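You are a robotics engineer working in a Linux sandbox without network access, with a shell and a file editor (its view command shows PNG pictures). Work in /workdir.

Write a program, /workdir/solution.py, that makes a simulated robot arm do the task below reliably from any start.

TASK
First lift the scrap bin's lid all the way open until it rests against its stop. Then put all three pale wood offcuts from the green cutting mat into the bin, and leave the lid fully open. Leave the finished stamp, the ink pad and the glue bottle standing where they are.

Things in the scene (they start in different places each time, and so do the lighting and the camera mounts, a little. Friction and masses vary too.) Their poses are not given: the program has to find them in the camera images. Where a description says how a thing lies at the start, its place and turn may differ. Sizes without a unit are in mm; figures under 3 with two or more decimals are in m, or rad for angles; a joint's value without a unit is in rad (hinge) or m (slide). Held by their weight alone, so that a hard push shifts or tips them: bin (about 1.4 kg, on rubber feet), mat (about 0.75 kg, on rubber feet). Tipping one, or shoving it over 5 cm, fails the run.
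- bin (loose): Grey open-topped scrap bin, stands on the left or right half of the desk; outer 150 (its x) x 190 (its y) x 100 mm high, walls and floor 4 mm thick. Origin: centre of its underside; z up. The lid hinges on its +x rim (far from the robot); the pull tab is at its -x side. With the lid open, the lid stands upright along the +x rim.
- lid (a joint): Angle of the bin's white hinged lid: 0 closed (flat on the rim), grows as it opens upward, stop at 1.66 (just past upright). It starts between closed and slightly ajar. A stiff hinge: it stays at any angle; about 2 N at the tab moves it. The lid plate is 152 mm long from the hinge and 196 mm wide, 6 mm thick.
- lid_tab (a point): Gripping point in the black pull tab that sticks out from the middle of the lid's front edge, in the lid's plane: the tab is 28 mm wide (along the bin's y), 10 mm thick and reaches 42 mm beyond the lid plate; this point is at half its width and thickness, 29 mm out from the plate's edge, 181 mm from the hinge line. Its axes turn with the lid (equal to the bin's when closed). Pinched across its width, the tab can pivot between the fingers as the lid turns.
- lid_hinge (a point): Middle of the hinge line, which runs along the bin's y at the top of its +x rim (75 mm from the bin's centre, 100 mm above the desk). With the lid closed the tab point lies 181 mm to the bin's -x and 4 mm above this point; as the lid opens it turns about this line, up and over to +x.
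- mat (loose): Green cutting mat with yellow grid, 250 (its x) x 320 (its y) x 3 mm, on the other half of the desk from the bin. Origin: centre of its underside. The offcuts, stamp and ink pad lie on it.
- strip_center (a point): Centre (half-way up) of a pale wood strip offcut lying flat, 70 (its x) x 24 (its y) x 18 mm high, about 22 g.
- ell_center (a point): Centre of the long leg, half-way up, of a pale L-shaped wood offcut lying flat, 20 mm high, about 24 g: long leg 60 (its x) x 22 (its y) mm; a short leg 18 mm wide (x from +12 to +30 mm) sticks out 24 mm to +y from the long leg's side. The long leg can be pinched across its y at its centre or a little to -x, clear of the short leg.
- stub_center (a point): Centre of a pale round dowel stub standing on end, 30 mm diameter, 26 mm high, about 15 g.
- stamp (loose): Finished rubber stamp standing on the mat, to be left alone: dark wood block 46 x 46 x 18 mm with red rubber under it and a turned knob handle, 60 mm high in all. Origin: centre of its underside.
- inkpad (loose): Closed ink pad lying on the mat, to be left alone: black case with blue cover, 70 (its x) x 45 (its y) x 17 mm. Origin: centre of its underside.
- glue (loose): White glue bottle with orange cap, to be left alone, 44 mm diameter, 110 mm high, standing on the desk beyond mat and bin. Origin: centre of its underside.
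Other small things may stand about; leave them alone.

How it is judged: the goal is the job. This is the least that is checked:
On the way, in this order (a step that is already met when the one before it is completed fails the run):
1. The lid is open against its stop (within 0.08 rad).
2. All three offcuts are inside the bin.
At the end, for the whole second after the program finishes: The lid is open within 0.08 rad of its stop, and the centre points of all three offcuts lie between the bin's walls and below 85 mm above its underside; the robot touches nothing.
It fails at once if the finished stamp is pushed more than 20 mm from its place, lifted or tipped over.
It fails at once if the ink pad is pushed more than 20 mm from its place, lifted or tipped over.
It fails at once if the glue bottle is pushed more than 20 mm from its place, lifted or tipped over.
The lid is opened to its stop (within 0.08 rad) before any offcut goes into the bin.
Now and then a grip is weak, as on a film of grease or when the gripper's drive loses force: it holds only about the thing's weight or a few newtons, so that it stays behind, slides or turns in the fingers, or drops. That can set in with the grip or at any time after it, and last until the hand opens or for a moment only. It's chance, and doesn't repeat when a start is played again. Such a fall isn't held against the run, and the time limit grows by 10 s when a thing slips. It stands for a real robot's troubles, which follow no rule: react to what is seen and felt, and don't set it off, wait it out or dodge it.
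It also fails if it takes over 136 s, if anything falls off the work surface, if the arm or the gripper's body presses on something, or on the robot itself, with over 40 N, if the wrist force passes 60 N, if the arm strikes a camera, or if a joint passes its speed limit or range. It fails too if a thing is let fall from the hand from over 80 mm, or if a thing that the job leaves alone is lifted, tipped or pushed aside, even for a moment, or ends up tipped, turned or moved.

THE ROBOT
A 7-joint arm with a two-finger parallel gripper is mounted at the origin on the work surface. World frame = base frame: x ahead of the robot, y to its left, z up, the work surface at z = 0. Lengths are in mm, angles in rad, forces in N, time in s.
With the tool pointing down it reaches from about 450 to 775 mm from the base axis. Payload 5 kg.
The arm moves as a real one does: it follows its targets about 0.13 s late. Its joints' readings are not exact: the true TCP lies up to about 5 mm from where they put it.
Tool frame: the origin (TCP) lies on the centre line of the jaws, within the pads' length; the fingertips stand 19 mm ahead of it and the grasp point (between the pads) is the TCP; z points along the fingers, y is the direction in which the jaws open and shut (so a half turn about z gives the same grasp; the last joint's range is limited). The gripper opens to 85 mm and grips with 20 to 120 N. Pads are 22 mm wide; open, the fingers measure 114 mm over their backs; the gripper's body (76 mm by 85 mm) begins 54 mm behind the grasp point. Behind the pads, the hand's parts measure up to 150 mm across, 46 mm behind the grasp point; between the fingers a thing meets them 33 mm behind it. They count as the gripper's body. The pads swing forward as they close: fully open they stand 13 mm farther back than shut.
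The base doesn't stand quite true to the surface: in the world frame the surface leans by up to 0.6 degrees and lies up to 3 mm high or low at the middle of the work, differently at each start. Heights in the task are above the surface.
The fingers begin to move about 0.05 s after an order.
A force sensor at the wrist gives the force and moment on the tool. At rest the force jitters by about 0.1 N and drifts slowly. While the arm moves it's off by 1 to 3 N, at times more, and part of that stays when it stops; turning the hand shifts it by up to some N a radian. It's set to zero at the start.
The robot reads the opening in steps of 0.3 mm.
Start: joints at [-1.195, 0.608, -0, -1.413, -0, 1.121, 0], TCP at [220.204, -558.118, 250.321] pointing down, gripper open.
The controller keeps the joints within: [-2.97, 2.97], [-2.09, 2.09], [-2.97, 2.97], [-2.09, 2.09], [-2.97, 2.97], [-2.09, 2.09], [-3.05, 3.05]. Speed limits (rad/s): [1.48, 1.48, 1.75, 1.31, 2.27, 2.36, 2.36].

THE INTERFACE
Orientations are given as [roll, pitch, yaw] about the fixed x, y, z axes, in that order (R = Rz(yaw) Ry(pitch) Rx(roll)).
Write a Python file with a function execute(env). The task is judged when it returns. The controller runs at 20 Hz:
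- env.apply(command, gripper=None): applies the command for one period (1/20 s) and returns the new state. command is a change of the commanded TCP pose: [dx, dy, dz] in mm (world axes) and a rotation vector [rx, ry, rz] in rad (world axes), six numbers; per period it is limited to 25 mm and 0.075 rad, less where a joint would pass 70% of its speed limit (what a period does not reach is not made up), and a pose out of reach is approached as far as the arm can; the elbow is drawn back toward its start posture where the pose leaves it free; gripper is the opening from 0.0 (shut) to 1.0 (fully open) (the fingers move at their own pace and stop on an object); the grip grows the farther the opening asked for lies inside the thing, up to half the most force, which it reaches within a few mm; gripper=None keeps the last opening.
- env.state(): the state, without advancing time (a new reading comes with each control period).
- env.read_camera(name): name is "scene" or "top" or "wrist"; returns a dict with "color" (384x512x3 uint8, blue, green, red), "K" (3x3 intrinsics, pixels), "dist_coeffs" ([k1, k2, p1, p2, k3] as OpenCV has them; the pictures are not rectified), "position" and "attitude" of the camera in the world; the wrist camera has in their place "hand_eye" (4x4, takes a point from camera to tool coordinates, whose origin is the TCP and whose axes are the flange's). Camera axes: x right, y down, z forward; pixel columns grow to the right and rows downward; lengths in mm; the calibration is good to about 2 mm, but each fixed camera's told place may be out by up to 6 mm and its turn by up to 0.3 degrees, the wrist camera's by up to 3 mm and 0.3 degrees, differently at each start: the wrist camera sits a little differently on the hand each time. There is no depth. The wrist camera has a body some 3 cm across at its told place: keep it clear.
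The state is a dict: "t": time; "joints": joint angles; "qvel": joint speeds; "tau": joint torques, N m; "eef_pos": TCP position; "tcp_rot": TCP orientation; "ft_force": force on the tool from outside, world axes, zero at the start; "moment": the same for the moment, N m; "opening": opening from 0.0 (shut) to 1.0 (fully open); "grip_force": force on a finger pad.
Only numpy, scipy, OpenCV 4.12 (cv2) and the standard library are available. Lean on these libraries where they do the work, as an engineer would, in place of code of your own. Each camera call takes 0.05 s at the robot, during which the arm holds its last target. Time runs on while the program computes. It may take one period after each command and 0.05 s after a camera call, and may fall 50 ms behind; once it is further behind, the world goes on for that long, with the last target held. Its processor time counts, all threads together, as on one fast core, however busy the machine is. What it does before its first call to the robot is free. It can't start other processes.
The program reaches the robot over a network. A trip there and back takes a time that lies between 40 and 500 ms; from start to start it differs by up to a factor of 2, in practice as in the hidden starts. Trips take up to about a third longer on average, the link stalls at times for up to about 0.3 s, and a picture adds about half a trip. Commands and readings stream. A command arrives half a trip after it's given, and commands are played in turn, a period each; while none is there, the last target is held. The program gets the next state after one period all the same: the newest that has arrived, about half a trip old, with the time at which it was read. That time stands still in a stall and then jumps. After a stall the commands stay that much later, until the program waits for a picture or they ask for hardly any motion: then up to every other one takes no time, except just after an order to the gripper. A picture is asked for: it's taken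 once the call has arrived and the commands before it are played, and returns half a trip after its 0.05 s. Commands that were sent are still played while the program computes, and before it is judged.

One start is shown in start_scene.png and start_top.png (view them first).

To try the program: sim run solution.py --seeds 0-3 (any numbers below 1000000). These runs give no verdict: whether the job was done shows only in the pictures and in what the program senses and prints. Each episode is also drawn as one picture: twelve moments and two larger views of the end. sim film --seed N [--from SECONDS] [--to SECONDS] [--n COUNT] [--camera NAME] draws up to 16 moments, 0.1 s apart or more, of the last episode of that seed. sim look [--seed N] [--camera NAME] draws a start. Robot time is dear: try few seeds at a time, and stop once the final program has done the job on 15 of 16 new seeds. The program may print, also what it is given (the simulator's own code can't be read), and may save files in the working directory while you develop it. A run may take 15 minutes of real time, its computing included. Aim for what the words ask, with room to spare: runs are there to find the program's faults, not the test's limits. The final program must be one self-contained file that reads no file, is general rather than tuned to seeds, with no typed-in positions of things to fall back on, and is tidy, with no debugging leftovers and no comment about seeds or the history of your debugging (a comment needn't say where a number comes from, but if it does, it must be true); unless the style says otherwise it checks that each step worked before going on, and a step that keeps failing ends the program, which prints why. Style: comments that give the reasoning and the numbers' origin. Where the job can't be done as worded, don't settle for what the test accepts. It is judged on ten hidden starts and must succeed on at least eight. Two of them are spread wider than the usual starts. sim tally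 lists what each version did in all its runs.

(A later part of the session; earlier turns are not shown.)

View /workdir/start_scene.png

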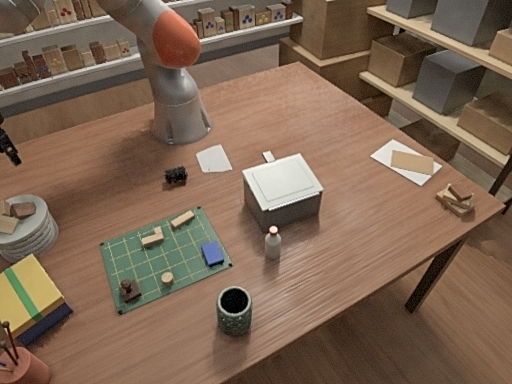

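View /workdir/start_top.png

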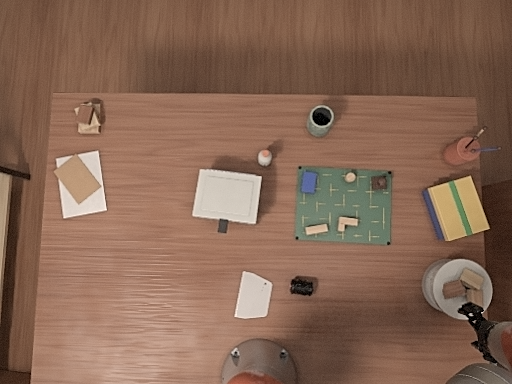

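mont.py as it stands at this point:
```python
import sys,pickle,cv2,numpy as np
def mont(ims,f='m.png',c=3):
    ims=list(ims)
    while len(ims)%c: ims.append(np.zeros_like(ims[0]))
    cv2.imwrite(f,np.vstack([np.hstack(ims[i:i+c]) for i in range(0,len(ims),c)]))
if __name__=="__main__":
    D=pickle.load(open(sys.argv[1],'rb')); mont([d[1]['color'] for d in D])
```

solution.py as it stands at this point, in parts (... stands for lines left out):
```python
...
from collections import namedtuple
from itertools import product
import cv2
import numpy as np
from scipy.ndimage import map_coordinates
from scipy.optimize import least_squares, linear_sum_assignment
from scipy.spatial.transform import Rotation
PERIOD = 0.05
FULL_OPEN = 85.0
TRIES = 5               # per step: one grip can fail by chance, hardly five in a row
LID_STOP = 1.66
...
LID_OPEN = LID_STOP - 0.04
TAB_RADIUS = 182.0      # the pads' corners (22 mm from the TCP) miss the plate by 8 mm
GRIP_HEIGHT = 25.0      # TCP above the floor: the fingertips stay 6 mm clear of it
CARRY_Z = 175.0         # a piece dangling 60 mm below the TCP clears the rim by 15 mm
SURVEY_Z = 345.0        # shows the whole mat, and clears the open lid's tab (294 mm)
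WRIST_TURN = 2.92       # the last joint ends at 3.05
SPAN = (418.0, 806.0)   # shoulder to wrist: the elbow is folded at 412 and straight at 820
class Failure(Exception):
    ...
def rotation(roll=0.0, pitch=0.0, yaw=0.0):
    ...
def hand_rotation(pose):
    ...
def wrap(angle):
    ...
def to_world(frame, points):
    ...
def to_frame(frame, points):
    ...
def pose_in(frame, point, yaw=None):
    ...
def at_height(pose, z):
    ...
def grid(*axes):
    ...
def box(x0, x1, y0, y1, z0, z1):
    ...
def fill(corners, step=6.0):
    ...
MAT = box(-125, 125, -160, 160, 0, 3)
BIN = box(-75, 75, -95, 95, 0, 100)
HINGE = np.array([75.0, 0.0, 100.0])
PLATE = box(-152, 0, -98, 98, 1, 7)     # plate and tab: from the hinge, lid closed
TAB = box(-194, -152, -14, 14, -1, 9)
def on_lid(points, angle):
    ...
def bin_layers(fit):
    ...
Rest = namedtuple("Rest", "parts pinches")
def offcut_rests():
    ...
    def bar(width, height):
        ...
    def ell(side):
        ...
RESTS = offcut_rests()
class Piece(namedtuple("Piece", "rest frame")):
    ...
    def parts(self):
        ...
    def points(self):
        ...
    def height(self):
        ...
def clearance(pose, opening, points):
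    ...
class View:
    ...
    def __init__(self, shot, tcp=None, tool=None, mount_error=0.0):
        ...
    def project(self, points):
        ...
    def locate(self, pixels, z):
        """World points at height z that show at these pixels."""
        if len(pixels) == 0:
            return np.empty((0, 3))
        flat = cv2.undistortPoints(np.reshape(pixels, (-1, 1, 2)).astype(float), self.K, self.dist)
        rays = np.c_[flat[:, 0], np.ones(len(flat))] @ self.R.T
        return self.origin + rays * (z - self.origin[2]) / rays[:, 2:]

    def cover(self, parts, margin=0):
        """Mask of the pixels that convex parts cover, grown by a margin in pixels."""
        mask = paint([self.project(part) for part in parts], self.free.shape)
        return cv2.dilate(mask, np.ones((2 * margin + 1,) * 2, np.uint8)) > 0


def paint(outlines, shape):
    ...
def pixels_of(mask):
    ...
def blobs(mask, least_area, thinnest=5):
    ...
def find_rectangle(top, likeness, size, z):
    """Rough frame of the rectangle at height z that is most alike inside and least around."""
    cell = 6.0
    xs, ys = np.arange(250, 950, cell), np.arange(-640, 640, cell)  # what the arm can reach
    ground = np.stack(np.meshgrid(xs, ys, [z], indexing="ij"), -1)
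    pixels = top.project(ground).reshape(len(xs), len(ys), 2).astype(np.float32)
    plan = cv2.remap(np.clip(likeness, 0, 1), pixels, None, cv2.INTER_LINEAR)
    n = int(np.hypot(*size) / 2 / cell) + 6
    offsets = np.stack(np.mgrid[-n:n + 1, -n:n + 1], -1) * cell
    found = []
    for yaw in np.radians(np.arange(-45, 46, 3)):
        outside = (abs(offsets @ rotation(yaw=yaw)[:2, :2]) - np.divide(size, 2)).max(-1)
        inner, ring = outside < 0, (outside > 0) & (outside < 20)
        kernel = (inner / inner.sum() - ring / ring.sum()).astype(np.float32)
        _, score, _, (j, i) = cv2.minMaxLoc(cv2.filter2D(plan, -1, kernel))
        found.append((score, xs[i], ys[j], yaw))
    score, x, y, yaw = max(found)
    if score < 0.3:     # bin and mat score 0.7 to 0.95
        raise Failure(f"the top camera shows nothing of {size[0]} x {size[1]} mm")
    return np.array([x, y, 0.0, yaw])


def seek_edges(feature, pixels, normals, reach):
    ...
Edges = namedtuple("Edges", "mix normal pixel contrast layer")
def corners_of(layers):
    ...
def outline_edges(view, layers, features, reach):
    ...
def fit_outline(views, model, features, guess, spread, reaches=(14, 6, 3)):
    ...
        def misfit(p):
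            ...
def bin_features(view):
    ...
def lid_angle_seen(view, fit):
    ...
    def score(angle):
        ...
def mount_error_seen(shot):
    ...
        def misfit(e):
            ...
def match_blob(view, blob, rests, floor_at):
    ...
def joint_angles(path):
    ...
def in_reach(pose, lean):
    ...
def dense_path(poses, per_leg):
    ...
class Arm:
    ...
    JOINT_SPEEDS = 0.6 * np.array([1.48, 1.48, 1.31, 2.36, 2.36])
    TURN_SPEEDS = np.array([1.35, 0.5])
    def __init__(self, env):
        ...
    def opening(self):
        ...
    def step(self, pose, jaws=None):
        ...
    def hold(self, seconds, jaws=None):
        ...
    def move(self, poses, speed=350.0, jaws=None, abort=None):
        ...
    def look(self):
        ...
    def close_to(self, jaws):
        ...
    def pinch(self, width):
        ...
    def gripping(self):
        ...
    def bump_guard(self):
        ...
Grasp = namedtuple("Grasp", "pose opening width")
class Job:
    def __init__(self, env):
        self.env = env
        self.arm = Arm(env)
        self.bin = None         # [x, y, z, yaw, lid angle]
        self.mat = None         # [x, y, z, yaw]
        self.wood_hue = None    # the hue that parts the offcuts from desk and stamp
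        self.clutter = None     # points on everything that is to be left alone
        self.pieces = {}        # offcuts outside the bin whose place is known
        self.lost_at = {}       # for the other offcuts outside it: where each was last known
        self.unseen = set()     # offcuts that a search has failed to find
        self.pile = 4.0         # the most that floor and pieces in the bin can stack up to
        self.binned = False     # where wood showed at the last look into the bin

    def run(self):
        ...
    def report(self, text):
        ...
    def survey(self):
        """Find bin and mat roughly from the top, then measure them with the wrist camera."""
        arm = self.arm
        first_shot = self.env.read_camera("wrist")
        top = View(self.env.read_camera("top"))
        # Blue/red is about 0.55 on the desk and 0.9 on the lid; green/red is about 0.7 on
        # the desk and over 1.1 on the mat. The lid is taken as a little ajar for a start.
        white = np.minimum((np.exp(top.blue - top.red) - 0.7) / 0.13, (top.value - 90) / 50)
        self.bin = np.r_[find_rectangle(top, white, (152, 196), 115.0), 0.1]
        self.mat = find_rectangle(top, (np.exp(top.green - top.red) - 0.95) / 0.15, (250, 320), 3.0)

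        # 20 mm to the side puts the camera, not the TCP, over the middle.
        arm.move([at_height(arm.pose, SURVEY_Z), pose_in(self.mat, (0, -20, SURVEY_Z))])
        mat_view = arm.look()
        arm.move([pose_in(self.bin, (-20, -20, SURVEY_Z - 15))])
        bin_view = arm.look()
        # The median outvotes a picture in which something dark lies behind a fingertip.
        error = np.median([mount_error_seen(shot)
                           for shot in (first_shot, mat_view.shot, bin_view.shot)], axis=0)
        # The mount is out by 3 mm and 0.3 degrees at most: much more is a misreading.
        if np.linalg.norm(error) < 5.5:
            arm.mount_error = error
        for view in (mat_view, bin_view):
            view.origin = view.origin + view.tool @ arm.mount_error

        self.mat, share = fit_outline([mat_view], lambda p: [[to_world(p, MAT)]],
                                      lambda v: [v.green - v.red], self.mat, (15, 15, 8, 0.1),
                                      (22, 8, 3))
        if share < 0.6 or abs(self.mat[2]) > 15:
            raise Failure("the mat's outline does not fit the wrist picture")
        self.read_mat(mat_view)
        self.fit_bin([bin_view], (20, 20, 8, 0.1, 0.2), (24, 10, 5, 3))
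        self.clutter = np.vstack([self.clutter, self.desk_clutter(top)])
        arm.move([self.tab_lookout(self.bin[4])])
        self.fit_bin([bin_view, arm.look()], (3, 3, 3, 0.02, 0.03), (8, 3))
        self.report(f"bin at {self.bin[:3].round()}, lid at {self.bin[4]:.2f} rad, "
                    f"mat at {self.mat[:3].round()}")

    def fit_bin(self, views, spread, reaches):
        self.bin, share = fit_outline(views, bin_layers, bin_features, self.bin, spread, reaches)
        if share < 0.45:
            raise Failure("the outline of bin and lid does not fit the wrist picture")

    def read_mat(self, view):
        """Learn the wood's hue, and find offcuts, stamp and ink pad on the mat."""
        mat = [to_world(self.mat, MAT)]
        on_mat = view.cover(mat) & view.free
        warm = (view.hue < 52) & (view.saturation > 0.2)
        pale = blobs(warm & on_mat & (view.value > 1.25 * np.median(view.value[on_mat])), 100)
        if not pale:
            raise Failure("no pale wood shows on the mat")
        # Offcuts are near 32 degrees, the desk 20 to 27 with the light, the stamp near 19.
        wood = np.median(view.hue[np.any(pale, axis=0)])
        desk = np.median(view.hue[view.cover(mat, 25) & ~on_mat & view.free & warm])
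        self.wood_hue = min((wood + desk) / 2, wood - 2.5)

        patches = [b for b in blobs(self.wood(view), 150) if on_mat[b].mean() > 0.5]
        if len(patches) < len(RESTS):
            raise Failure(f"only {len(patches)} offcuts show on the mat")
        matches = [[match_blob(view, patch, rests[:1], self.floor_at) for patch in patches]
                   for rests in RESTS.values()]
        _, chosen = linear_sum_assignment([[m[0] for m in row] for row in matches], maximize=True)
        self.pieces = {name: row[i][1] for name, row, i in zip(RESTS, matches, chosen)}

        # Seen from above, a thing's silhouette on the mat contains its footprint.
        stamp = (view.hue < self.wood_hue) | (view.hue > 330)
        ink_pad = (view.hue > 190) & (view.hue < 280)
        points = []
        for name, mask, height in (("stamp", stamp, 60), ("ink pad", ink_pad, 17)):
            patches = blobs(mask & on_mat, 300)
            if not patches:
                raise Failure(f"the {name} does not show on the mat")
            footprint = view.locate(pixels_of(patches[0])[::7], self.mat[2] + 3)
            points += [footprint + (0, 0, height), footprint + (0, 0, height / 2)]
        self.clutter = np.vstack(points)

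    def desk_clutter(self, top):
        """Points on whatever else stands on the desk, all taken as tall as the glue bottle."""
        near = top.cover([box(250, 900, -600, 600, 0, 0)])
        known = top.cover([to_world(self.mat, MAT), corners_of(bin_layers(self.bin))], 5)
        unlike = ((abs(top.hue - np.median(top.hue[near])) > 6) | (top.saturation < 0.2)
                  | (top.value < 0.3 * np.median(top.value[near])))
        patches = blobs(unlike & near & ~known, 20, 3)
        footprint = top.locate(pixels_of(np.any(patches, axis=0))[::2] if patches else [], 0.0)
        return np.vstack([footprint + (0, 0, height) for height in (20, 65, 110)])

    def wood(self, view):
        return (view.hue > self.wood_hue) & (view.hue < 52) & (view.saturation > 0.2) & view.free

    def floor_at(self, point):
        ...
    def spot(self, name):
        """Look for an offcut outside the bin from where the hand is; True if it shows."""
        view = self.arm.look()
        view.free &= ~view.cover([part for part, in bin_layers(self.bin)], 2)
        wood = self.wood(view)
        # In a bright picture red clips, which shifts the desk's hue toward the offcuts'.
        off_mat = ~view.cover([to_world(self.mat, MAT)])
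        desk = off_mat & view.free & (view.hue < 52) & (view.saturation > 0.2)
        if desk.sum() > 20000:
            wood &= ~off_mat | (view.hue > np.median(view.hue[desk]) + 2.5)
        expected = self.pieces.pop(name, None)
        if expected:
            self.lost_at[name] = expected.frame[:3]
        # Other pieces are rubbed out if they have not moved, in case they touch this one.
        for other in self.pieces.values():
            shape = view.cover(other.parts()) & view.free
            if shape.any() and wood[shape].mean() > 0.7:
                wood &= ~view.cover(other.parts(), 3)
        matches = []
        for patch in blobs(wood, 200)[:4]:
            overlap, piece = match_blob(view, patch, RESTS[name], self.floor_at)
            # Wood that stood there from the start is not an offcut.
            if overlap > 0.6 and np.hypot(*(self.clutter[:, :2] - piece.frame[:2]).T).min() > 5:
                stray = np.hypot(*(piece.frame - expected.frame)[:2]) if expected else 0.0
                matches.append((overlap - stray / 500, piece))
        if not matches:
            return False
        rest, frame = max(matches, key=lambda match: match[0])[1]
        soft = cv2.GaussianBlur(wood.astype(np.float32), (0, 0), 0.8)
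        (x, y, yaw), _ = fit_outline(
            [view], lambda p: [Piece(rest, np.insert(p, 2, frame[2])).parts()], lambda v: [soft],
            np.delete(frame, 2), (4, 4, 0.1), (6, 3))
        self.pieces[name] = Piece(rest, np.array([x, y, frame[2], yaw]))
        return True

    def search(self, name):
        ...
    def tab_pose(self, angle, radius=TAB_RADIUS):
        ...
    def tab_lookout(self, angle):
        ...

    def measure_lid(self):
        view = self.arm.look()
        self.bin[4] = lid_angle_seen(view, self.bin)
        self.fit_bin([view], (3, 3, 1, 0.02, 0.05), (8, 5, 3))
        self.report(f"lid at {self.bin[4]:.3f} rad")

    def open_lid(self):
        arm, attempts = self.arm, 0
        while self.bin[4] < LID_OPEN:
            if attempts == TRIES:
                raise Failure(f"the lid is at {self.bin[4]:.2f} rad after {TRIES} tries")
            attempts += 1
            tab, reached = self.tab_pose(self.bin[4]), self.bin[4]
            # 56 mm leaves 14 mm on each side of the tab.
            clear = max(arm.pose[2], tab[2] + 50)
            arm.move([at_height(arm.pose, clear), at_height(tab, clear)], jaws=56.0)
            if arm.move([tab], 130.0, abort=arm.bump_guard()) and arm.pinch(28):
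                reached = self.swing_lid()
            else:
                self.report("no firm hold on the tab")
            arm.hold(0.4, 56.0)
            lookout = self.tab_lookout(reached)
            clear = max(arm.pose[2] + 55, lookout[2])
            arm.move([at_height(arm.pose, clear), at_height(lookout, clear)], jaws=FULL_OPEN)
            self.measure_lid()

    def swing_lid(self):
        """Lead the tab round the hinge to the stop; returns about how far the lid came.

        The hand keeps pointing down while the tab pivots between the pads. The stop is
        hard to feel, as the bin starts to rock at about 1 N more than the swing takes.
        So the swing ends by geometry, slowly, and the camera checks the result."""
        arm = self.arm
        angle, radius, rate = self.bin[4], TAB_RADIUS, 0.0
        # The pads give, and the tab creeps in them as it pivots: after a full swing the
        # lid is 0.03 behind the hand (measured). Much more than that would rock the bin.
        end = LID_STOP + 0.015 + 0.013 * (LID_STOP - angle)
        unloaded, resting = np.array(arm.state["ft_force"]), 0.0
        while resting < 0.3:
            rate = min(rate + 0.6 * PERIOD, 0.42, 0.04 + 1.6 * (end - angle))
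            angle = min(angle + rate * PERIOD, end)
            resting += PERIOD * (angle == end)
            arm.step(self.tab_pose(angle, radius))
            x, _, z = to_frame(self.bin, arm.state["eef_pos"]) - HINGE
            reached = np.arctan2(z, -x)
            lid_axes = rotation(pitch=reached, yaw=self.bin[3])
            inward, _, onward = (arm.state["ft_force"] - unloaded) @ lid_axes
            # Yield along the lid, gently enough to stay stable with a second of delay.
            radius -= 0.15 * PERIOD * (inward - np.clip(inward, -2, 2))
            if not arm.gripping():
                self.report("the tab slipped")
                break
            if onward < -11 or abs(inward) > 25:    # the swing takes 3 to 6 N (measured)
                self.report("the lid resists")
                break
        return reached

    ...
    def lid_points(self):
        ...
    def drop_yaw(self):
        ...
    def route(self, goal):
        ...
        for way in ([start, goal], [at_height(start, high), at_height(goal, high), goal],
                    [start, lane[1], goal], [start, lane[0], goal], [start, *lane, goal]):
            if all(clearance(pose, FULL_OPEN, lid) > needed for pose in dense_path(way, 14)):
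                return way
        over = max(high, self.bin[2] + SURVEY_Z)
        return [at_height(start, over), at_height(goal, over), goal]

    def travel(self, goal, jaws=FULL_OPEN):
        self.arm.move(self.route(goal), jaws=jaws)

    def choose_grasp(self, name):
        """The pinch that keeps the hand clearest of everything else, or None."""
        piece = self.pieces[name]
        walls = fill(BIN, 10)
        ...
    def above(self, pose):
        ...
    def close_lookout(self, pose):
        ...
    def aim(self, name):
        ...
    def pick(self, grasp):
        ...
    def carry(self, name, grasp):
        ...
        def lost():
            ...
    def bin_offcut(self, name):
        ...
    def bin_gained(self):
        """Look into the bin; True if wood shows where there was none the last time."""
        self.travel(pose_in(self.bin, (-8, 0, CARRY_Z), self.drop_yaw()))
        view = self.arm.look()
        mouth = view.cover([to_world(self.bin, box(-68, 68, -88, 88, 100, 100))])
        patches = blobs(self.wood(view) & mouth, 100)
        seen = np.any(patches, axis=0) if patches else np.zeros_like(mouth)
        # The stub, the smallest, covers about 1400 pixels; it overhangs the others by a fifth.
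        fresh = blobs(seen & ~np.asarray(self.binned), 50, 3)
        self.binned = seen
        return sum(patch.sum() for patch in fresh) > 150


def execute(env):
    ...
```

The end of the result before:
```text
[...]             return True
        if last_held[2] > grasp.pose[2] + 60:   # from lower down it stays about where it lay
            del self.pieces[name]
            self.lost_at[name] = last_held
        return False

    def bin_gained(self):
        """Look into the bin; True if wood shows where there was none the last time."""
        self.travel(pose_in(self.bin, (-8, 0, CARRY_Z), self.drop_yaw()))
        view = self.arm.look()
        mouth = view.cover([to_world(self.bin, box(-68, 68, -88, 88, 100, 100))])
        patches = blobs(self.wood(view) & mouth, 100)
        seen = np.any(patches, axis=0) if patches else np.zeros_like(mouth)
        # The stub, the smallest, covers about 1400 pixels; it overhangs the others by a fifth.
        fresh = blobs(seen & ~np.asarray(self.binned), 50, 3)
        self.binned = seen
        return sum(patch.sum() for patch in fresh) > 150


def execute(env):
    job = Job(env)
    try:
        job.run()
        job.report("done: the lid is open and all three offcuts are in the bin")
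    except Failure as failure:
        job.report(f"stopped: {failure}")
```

```bash
cd /workdir; python3 - <<'E'
s=open('solution.py').read()
def rep(a,b):
    global s
    assert s.count(a)==1,a
    s=s.replace(a,b)
rep('''    def travel(self, goal, jaws=FULL_OPEN):
        self.arm.move(self.route(goal), jaws=jaws)''','''    def travel(self, goal):
        self.arm.move(self.route(goal), jaws=FULL_OPEN)''')
rep("self.binned = False     # where wood","self.binned = np.False_  # where wood")
rep('''        # The stub, the smallest, covers about 1400 pixels; it overhangs the others by a fifth.
        fresh = blobs(seen & ~np.asarray(self.binned), 50, 3)
        self.binned = seen
''','''        fresh = blobs(seen & ~self.binned, 50, 3)
        self.binned = seen
        # From here the stub's top is about 1500 pixels, but it may lie on another piece.
''')
rep('''        near = top.cover([box(250, 900, -600, 600, 0, 0)])
''','''        near = top.cover([box(250, 900, -600, 600, 0, 0)])     # where the hand can come down
''')
rep('''The stop is
        hard to feel, as the bin starts to rock at about 1 N more than the swing takes.
        So the swing ends by geometry, slowly, and the camera checks the result."""''','''The stop is
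        hard to feel: by its weight and size, the bin rocks at about 1 N more than the swing
        takes. So the swing ends by geometry, slowly, and the camera checks the result."""''')
rep('''            # 56 mm leaves 14 mm on each side of the tab.
            clear = max(arm.pose[2], tab[2] + 50)
''','''            clear = max(arm.pose[2], tab[2] + 50)
            # 56 mm leaves 14 mm on each side of the tab.
''')
rep('''    def open_lid(self):
''','''    def open_lid(self):
        """Swing the lid from whatever angle it is at, until the camera shows it open."""
''')
rep('''    def read_mat(self, view):
        """Learn the wood's hue, and find offcuts, stamp and ink pad on the mat."""''','''    def read_mat(self, view):
        """Learn the wood's hue, and find offcuts, stamp and ink pad on the mat.

        Hue tells wood from wood even in glare and shadow, which only add or take white."""''')
rep('''        warm = (view.hue < 52) & (view.saturation > 0.2)
        pale = blobs(warm & on_mat & (view.value > 1.25 * np.median(view.value[on_mat])), 100)''','''        warm = view.warm()
        pale = blobs(warm & on_mat & (view.value > 1.25 * np.median(view.value[on_mat])), 100)''')
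rep("view.cover(mat, 25) & ~on_mat & view.free & warm]","view.cover(mat, 25) & ~on_mat & warm]")
rep("return (view.hue > self.wood_hue) & (view.hue < 52) & (view.saturation > 0.2) & view.free","return view.warm() & (view.hue > self.wood_hue)")
rep("desk = off_mat & view.free & (view.hue < 52) & (view.saturation > 0.2)","desk = off_mat & view.warm()")
rep('''    def cover(self, parts, margin=0):''','''    def warm(self):
        """Mask of any wood: redder than the mat's yellow lines, and not grey like the bin."""
        return (self.hue < 52) & (self.saturation > 0.2) & self.free

    def cover(self, parts, margin=0):''')
open('solution.py','w').write(s)
E
cat > t12.py <<'E'
import glob,pickle,solution as S,numpy as np,inspect
from solution import *
src=inspect.getsource(S.find_rectangle).replace("return np.array([x, y, 0.0, yaw])","return round(score,2)"); exec(src,S.__dict__)
for f in sorted(glob.glob('data/r_*')):
    pics,log,b,m,*_=pickle.load(open(f,'rb')); top=View(pics[1][1]); br=np.exp(top.blue-top.red); gr=np.exp(top.green-top.red)
    lid=top.cover([to_world(b,box(-50,50,-60,60,110,110))]); mat=top.cover([to_world(m,MAT)]); near=top.cover([box(250,900,-600,600,0,0)])
    white = np.minimum((br - 0.7) / 0.13, (top.value - 90) / 50)
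    print(*np.round([np.median(br[near]),np.median(br[lid]),np.median(gr[near]),np.median(gr[mat]),np.median(top.value[lid])],2),S.find_rectangle(top,white,(152,196),115.),S.find_rectangle(top,(gr-.95)/.15,(250,320),3.))
E
python3 t12.py; sim run solution.py --seeds 100-105
```

```text
0.63 0.91 0.76 1.1 199.83 0.88 0.75
0.64 0.89 0.78 1.13 184.27 0.91 0.8
0.63 0.92 0.77 1.14 227.6 0.91 0.82
0.61 0.9 0.77 1.08 207.05 0.88 0.74
0.6 0.89 0.76 1.12 235.42 0.89 0.79
0.63 0.88 0.77 1.11 208.49 0.9 0.79
0.63 0.91 0.77 1.11 225.36 0.9 0.78
0.65 0.92 0.79 1.14 197.98 0.92 0.81
0.61 0.91 0.76 1.13 203.17 0.92 0.78
0.62 0.9 0.76 1.17 214.09 0.89 0.82
0.62 0.91 0.76 1.11 225.24 0.9 0.78
0.66 0.93 0.78 1.11 226.38 0.91 0.78
0.65 0.9 0.79 1.1 213.15 0.91 0.77
seed 100: ran (59.61 s, 1.15 s of it while the program computed)
  peaks (forces smoothed over 0.04 s; joint_speed as a share of its limit): {'wrist_N': 5.65, 'joint_speed': 0.55}
  printed:
      9.5 s: bin at [573. 287.   1.], lid at 0.02 rad, mat at [583. -95.   4.]
     19.5 s: lid at 1.659 rad
     32.7 s: the ell is in the bin
     43.7 s: the strip is in the bin
     53.7 s: the stub is in the bin
     57.9 s: lid at 1.657 rad
     57.9 s: done: the lid is open and all three offcuts are in the bin
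seed 101: ran (59.39 s, 0.94 s of it while the program computed)
  peaks (forces smoothed over 0.04 s; joint_speed as a share of its limit): {'wrist_N': 6.99, 'joint_speed': 0.59}
  printed:
      9.9 s: bin at [ 544. -261.    2.], lid at 0.09 rad, mat at [570.  86.   0.]
     19.7 s: lid at 1.639 rad
     32.9 s: the ell is in the bin
     43.7 s: the strip is in the bin
     53.5 s: the stub is in the bin
     57.7 s: lid at 1.635 rad
     57.7 s: done: the lid is open and all three offcuts are in the bin
seed 102: ran (61.93 s, 0.85 s of it while the program computed)
  peaks (forces smoothed over 0.04 s; joint_speed as a share of its limit): {'wrist_N': 6.46, 'joint_speed': 0.58}
  printed:
      8.4 s: bin at [585. 119.   2.], lid at 0.01 rad, mat at [ 617. -270.   -0.]
     18.3 s: lid at 1.653 rad
     29.6 s: the ell is in the bin
     43.1 s: the strip is in the bin
     56.3 s: the stub is in the bin
     60.4 s: lid at 1.650 rad
     60.4 s: done: the lid is open and all three offcuts are in the bin
seed 103: ran (60.57 s, 1.01 s of it while the program computed)
  peaks (forces smoothed over 0.04 s; joint_speed as a share of its limit): {'wrist_N': 7.24, 'joint_speed': 0.59}
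  printed:
      9.3 s: bin at [578. -96.  -1.], lid at 0.19 rad, mat at [549. 293.   2.]
     18.5 s: lid at 1.648 rad
     30.2 s: the ell is in the bin
     44.3 s: the strip is in the bin
     55.0 s: the stub is in the bin
     59.0 s: lid at 1.647 rad
     59.0 s: done: the lid is open and all three offcuts are in the bin
seed 104: ran (56.28 s, 0.92 s of it while the program computed)
  peaks (forces smoothed over 0.04 s; joint_speed as a share of its limit): {'wrist_N': 5.76, 'joint_speed': 0.59}
  printed:
      7.9 s: bin at [514. 179.   3.], lid at 0.13 rad, mat at [ 499. -199.    2.]
     17.3 s: lid at 1.659 rad
     29.1 s: the ell is in the bin
     40.5 s: the strip is in the bin
     50.5 s: the stub is in the bin
     54.7 s: lid at 1.658 rad
     54.7 s: done: the lid is open and all three offcuts are in the bin
seed 105: ran (57.98 s, 0.97 s of it while the program computed)
  peaks (forces smoothed over 0.04 s; joint_speed as a share of its limit): {'wrist_N': 6.36, 'joint_speed': 0.59}
  printed:
      8.8 s: bin at [577. 143.   3.], lid at 0.20 rad, mat at [ 573. -286.    6.]
     18.1 s: lid at 1.660 rad
     29.3 s: the ell is in the bin
     41.1 s: the strip is in the bin
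     52.2 s: the stub is in the bin
     56.4 s: lid at 1.661 rad
     56.4 s: done: the lid is open and all three offcuts are in the bin
seed 100 drawn, picture: /workdir/pics/film_27_100.png
seed 101 drawn, picture: /workdir/pics/film_27_101.png
seed 102 drawn, picture: /workdir/pics/film_27_102.png
seed 103 drawn, picture: /workdir/pics/film_27_103.png
seed 104 drawn, picture: /workdir/pics/film_27_104.png
seed 105 drawn, picture: /workdir/pics/film_27_105.png
6 run
```

```bash
cd /workdir; python3 - <<'E'
s=open('solution.py').read()
a='''        # Blue/red is about 0.55 on the desk and 0.9 on the lid; green/red is about 0.7 on
        # the desk and over 1.1 on the mat. The lid is taken as a little ajar for a start.
'''
assert a in s
s=s.replace(a,'''        # Blue/red measures 0.63 on the desk and 0.9 on the lid; green/red 0.77 on the
        # desk and 1.1 on the mat. The lid is taken as a little ajar to begin with.
''')
open('solution.py','w').write(s)
import cv2; from mont import mont
mont([cv2.resize(cv2.imread(f'pics/film_27_{i}.png')[675:],None,fx=.8,fy=.8) for i in range(100,106)],c=2)
E
sim run solution.py --seeds 106-115 | grep -v "is in the bin$" 
```

View /workdir/m.png

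```text
seed 106: ran (55.86 s, 0.97 s of it while the program computed)
  peaks (forces smoothed over 0.04 s; joint_speed as a share of its limit): {'wrist_N': 6.75, 'joint_speed': 0.59}
  printed:
      9.6 s: bin at [ 590. -166.    2.], lid at 0.28 rad, mat at [591. 211.   5.]
     18.7 s: lid at 1.640 rad
     54.3 s: lid at 1.638 rad
     54.3 s: done: the lid is open and all three offcuts are in the bin
seed 107: ran (57.77 s, 1.05 s of it while the program computed)
  peaks (forces smoothed over 0.04 s; joint_speed as a share of its limit): {'wrist_N': 6.16, 'joint_speed': 0.59}
  printed:
      8.1 s: bin at [602. 116.   2.], lid at 0.09 rad, mat at [ 602. -289.    4.]
     17.4 s: lid at 1.651 rad
     56.2 s: lid at 1.649 rad
     56.2 s: done: the lid is open and all three offcuts are in the bin
seed 108: ran (60.85 s, 0.87 s of it while the program computed)
  peaks (forces smoothed over 0.04 s; joint_speed as a share of its limit): {'wrist_N': 7.01, 'joint_speed': 0.57}
  printed:
      9.1 s: bin at [583. 187.   6.], lid at 0.06 rad, mat at [ 563. -227.    4.]
     19.0 s: lid at 1.641 rad
     59.2 s: lid at 1.641 rad
     59.2 s: done: the lid is open and all three offcuts are in the bin
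seed 109: ran (60.53 s, 1.13 s of it while the program computed)
  peaks (forces smoothed over 0.04 s; joint_speed as a share of its limit): {'wrist_N': 7.07, 'joint_speed': 0.59}
  printed:
      9.3 s: bin at [ 498. -278.    8.], lid at 0.13 rad, mat at [493. 140.   4.]
     18.8 s: lid at 1.643 rad
     58.9 s: lid at 1.640 rad
     58.9 s: done: the lid is open and all three offcuts are in the bin
seed 110: ran (58.78 s, 0.78 s of it while the program computed)
  peaks (forces smoothed over 0.04 s; joint_speed as a share of its limit): {'wrist_N': 5.92, 'joint_speed': 0.59}
  printed:
      9.3 s: bin at [ 567. -195.    3.], lid at 0.11 rad, mat at [596. 165.   5.]
     18.9 s: lid at 1.633 rad
     57.2 s: lid at 1.632 rad
     57.2 s: done: the lid is open and all three offcuts are in the bin
seed 111: ran (60.37 s, 1.05 s of it while the program computed)
  peaks (forces smoothed over 0.04 s; joint_speed as a share of its limit): {'wrist_N': 6.01, 'joint_speed': 0.58}
  printed:
      9.2 s: bin at [551. 109.   5.], lid at 0.01 rad, mat at [ 587. -277.    7.]
     19.2 s: lid at 1.646 rad
     58.7 s: lid at 1.643 rad
     58.7 s: done: the lid is open and all three offcuts are in the bin
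seed 112: ran (59.51 s, 0.8 s of it while the program computed)
  peaks (forces smoothed over 0.04 s; joint_speed as a share of its limit): {'wrist_N': 7.44, 'joint_speed': 0.6}
  printed:
      9.0 s: bin at [503. 320.  -2.], lid at 0.21 rad, mat at [514. -83.  -0.]
     18.4 s: lid at 1.642 rad
     57.9 s: lid at 1.643 rad
     57.9 s: done: the lid is open and all three offcuts are in the bin
seed 113: ran (59.74 s, 1.37 s of it while the program computed)
  peaks (forces smoothed over 0.04 s; joint_speed as a share of its limit): {'wrist_N': 6.58, 'joint_speed': 0.6}
  printed:
      9.1 s: bin at [512. 241.   6.], lid at 0.09 rad, mat at [539. -90.   5.]
     18.7 s: lid at 1.649 rad
     58.2 s: lid at 1.646 rad
     58.2 s: done: the lid is open and all three offcuts are in the bin
seed 114: ran (57.68 s, 1.12 s of it while the program computed)
  peaks (forces smoothed over 0.04 s; joint_speed as a share of its limit): {'wrist_N': 6.94, 'joint_speed': 0.6}
  printed:
      9.3 s: bin at [ 602. -202.    3.], lid at 0.01 rad, mat at [604. 148.   1.]
     19.1 s: lid at 1.642 rad
     56.1 s: lid at 1.640 rad
     56.1 s: done: the lid is open and all three offcuts are in the bin
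seed 115: ran (58.49 s, 0.88 s of it while the program computed)
  peaks (forces smoothed over 0.04 s; joint_speed as a share of its limit): {'wrist_N': 6.1, 'joint_speed': 0.58}
  printed:
      9.7 s: bin at [ 467. -199.    3.], lid at 0.09 rad, mat at [492. 212.   2.]
     19.3 s: lid at 1.652 rad
     56.9 s: lid at 1.650 rad
     56.9 s: done: the lid is open and all three offcuts are in the bin
seed 106 drawn, picture: /workdir/pics/film_37_106.png
seed 107 drawn, picture: /workdir/pics/film_37_107.png
seed 108 drawn, picture: /workdir/pics/film_37_108.png
seed 109 drawn, picture: /workdir/pics/film_37_109.png
seed 110 drawn, picture: /workdir/pics/film_37_110.png
seed 111 drawn, picture: /workdir/pics/film_37_111.png
seed 112 drawn, picture: /workdir/pics/film_37_112.png
seed 113 drawn, picture: /workdir/pics/film_37_113.png
seed 114 drawn, picture: /workdir/pics/film_37_114.png
seed 115 drawn, picture: /workdir/pics/film_37_115.png
10 run
```

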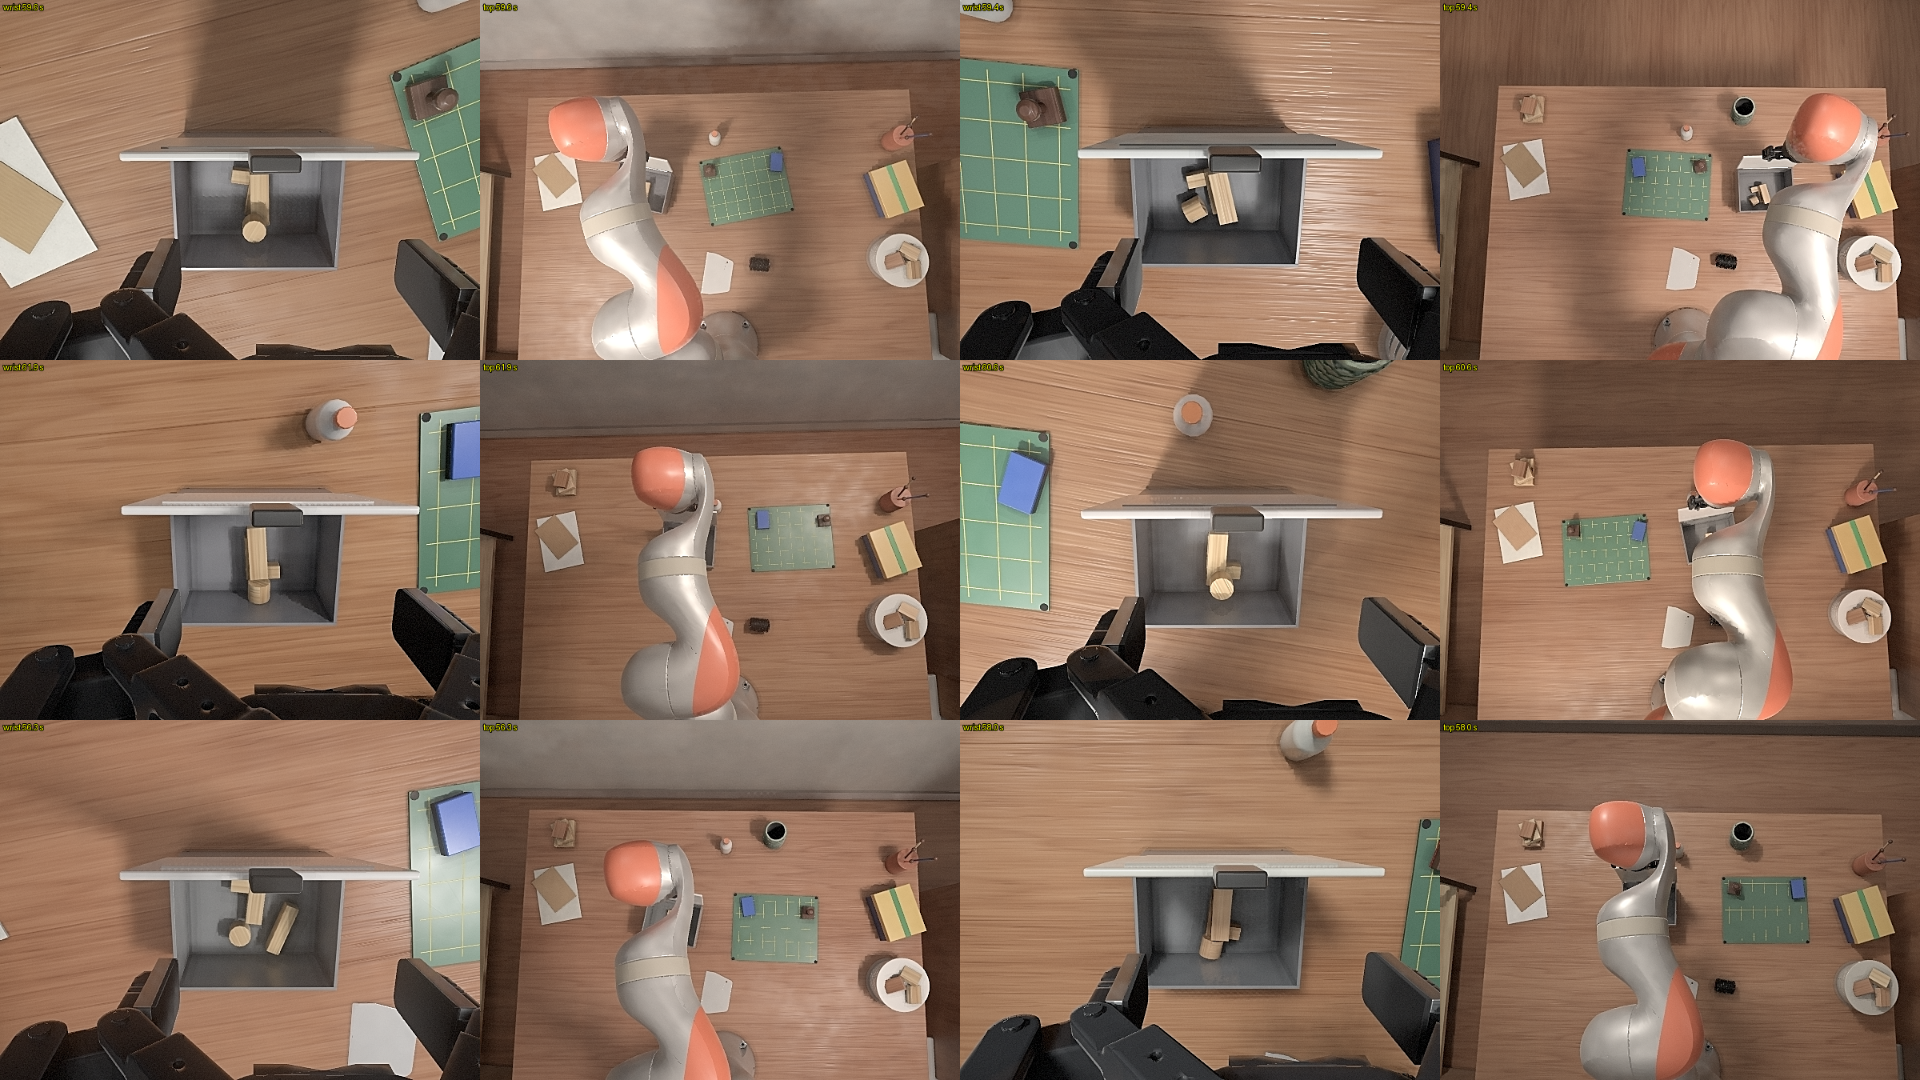

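```bash
cd /workdir; python3 -c "
import cv2; from mont import mont
mont([cv2.resize(cv2.imread(f'pics/film_37_{i}.png')[675:],None,fx=.8,fy=.8) for i in range(106,116)],c=2)"; sim tally | tail -40; grep -n -i "seed\|debug\|pickle\|open(" solution.py; awk 'length>100' solution.py; wc -l solution.py
```

View /workdir/m.png

```text
version 1, probe.py: 1 runs, on seeds 0; peak wrist force 1 N, highest fall 0 mm, largest shift of a thing to be left alone 0 mm
version 2, probe.py: 3 runs, on seeds 0-2; peak wrist force 3 N, highest fall 0 mm, largest shift of a thing to be left alone 0 mm
version 3, probe.py: 3 runs, on seeds 1-3; peak wrist force 36 N, highest fall 0 mm, largest shift of a thing to be left alone 0 mm
version 4, dev.py: 3 runs, on seeds 0-2; peak wrist force 22 N, highest fall 18 mm, largest shift of a thing to be left alone 0 mm
version 5, dev.py: 2 runs, on seeds 3-4; peak wrist force 9 N, highest fall 127 mm, largest shift of a thing to be left alone 0 mm
version 6, dev.py: 6 runs, on seeds 5-10; peak wrist force 9 N, highest fall 16 mm, largest shift of a thing to be left alone 0 mm
version 7, dev.py: 1 runs, on seeds 11; peak wrist force 12 N, highest fall 115 mm, largest shift of a thing to be left alone 0 mm
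version 8, dev.py: 2 runs, on seeds 3,12; peak wrist force 7 N, highest fall 122 mm, largest shift of a thing to be left alone 0 mm
version 9, solution.py: 6 runs, on seeds 100-105; peak wrist force 7 N, highest fall 23 mm, largest shift of a thing to be left alone 0 mm
version 10, solution.py as it stands: 10 runs, on seeds 106-115; peak wrist force 7 N, highest fall 18 mm, largest shift of a thing to be left alone 0 mm
999 solution.py
```

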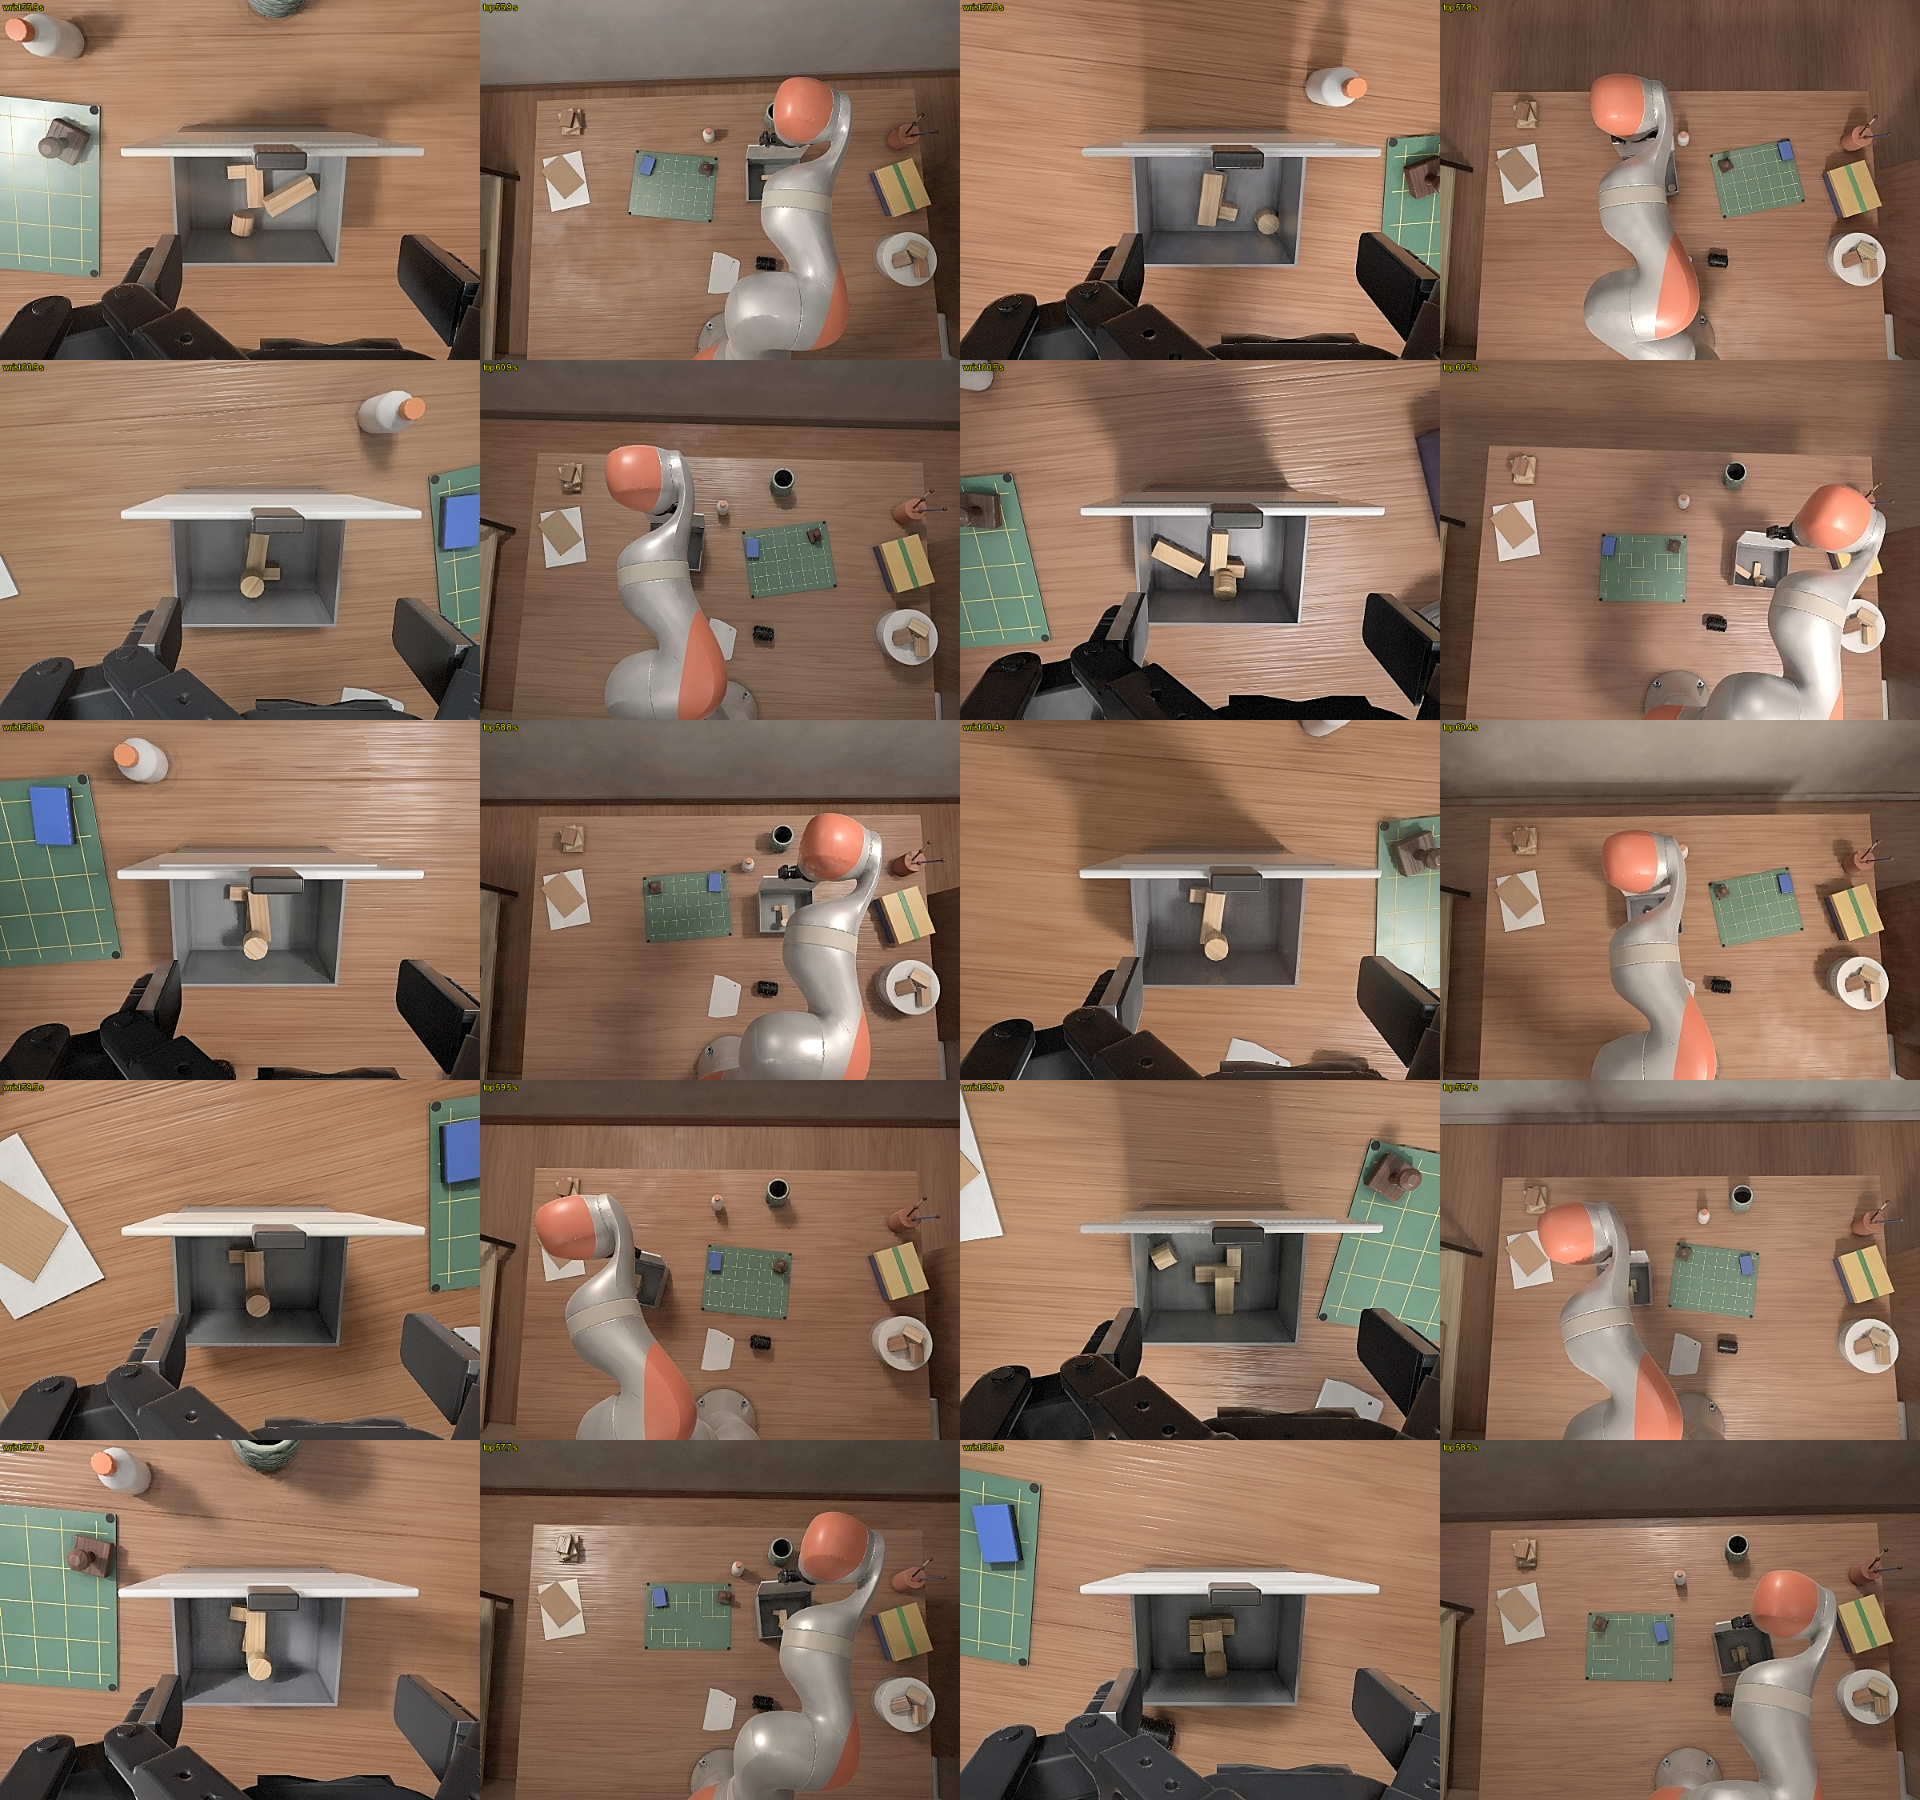

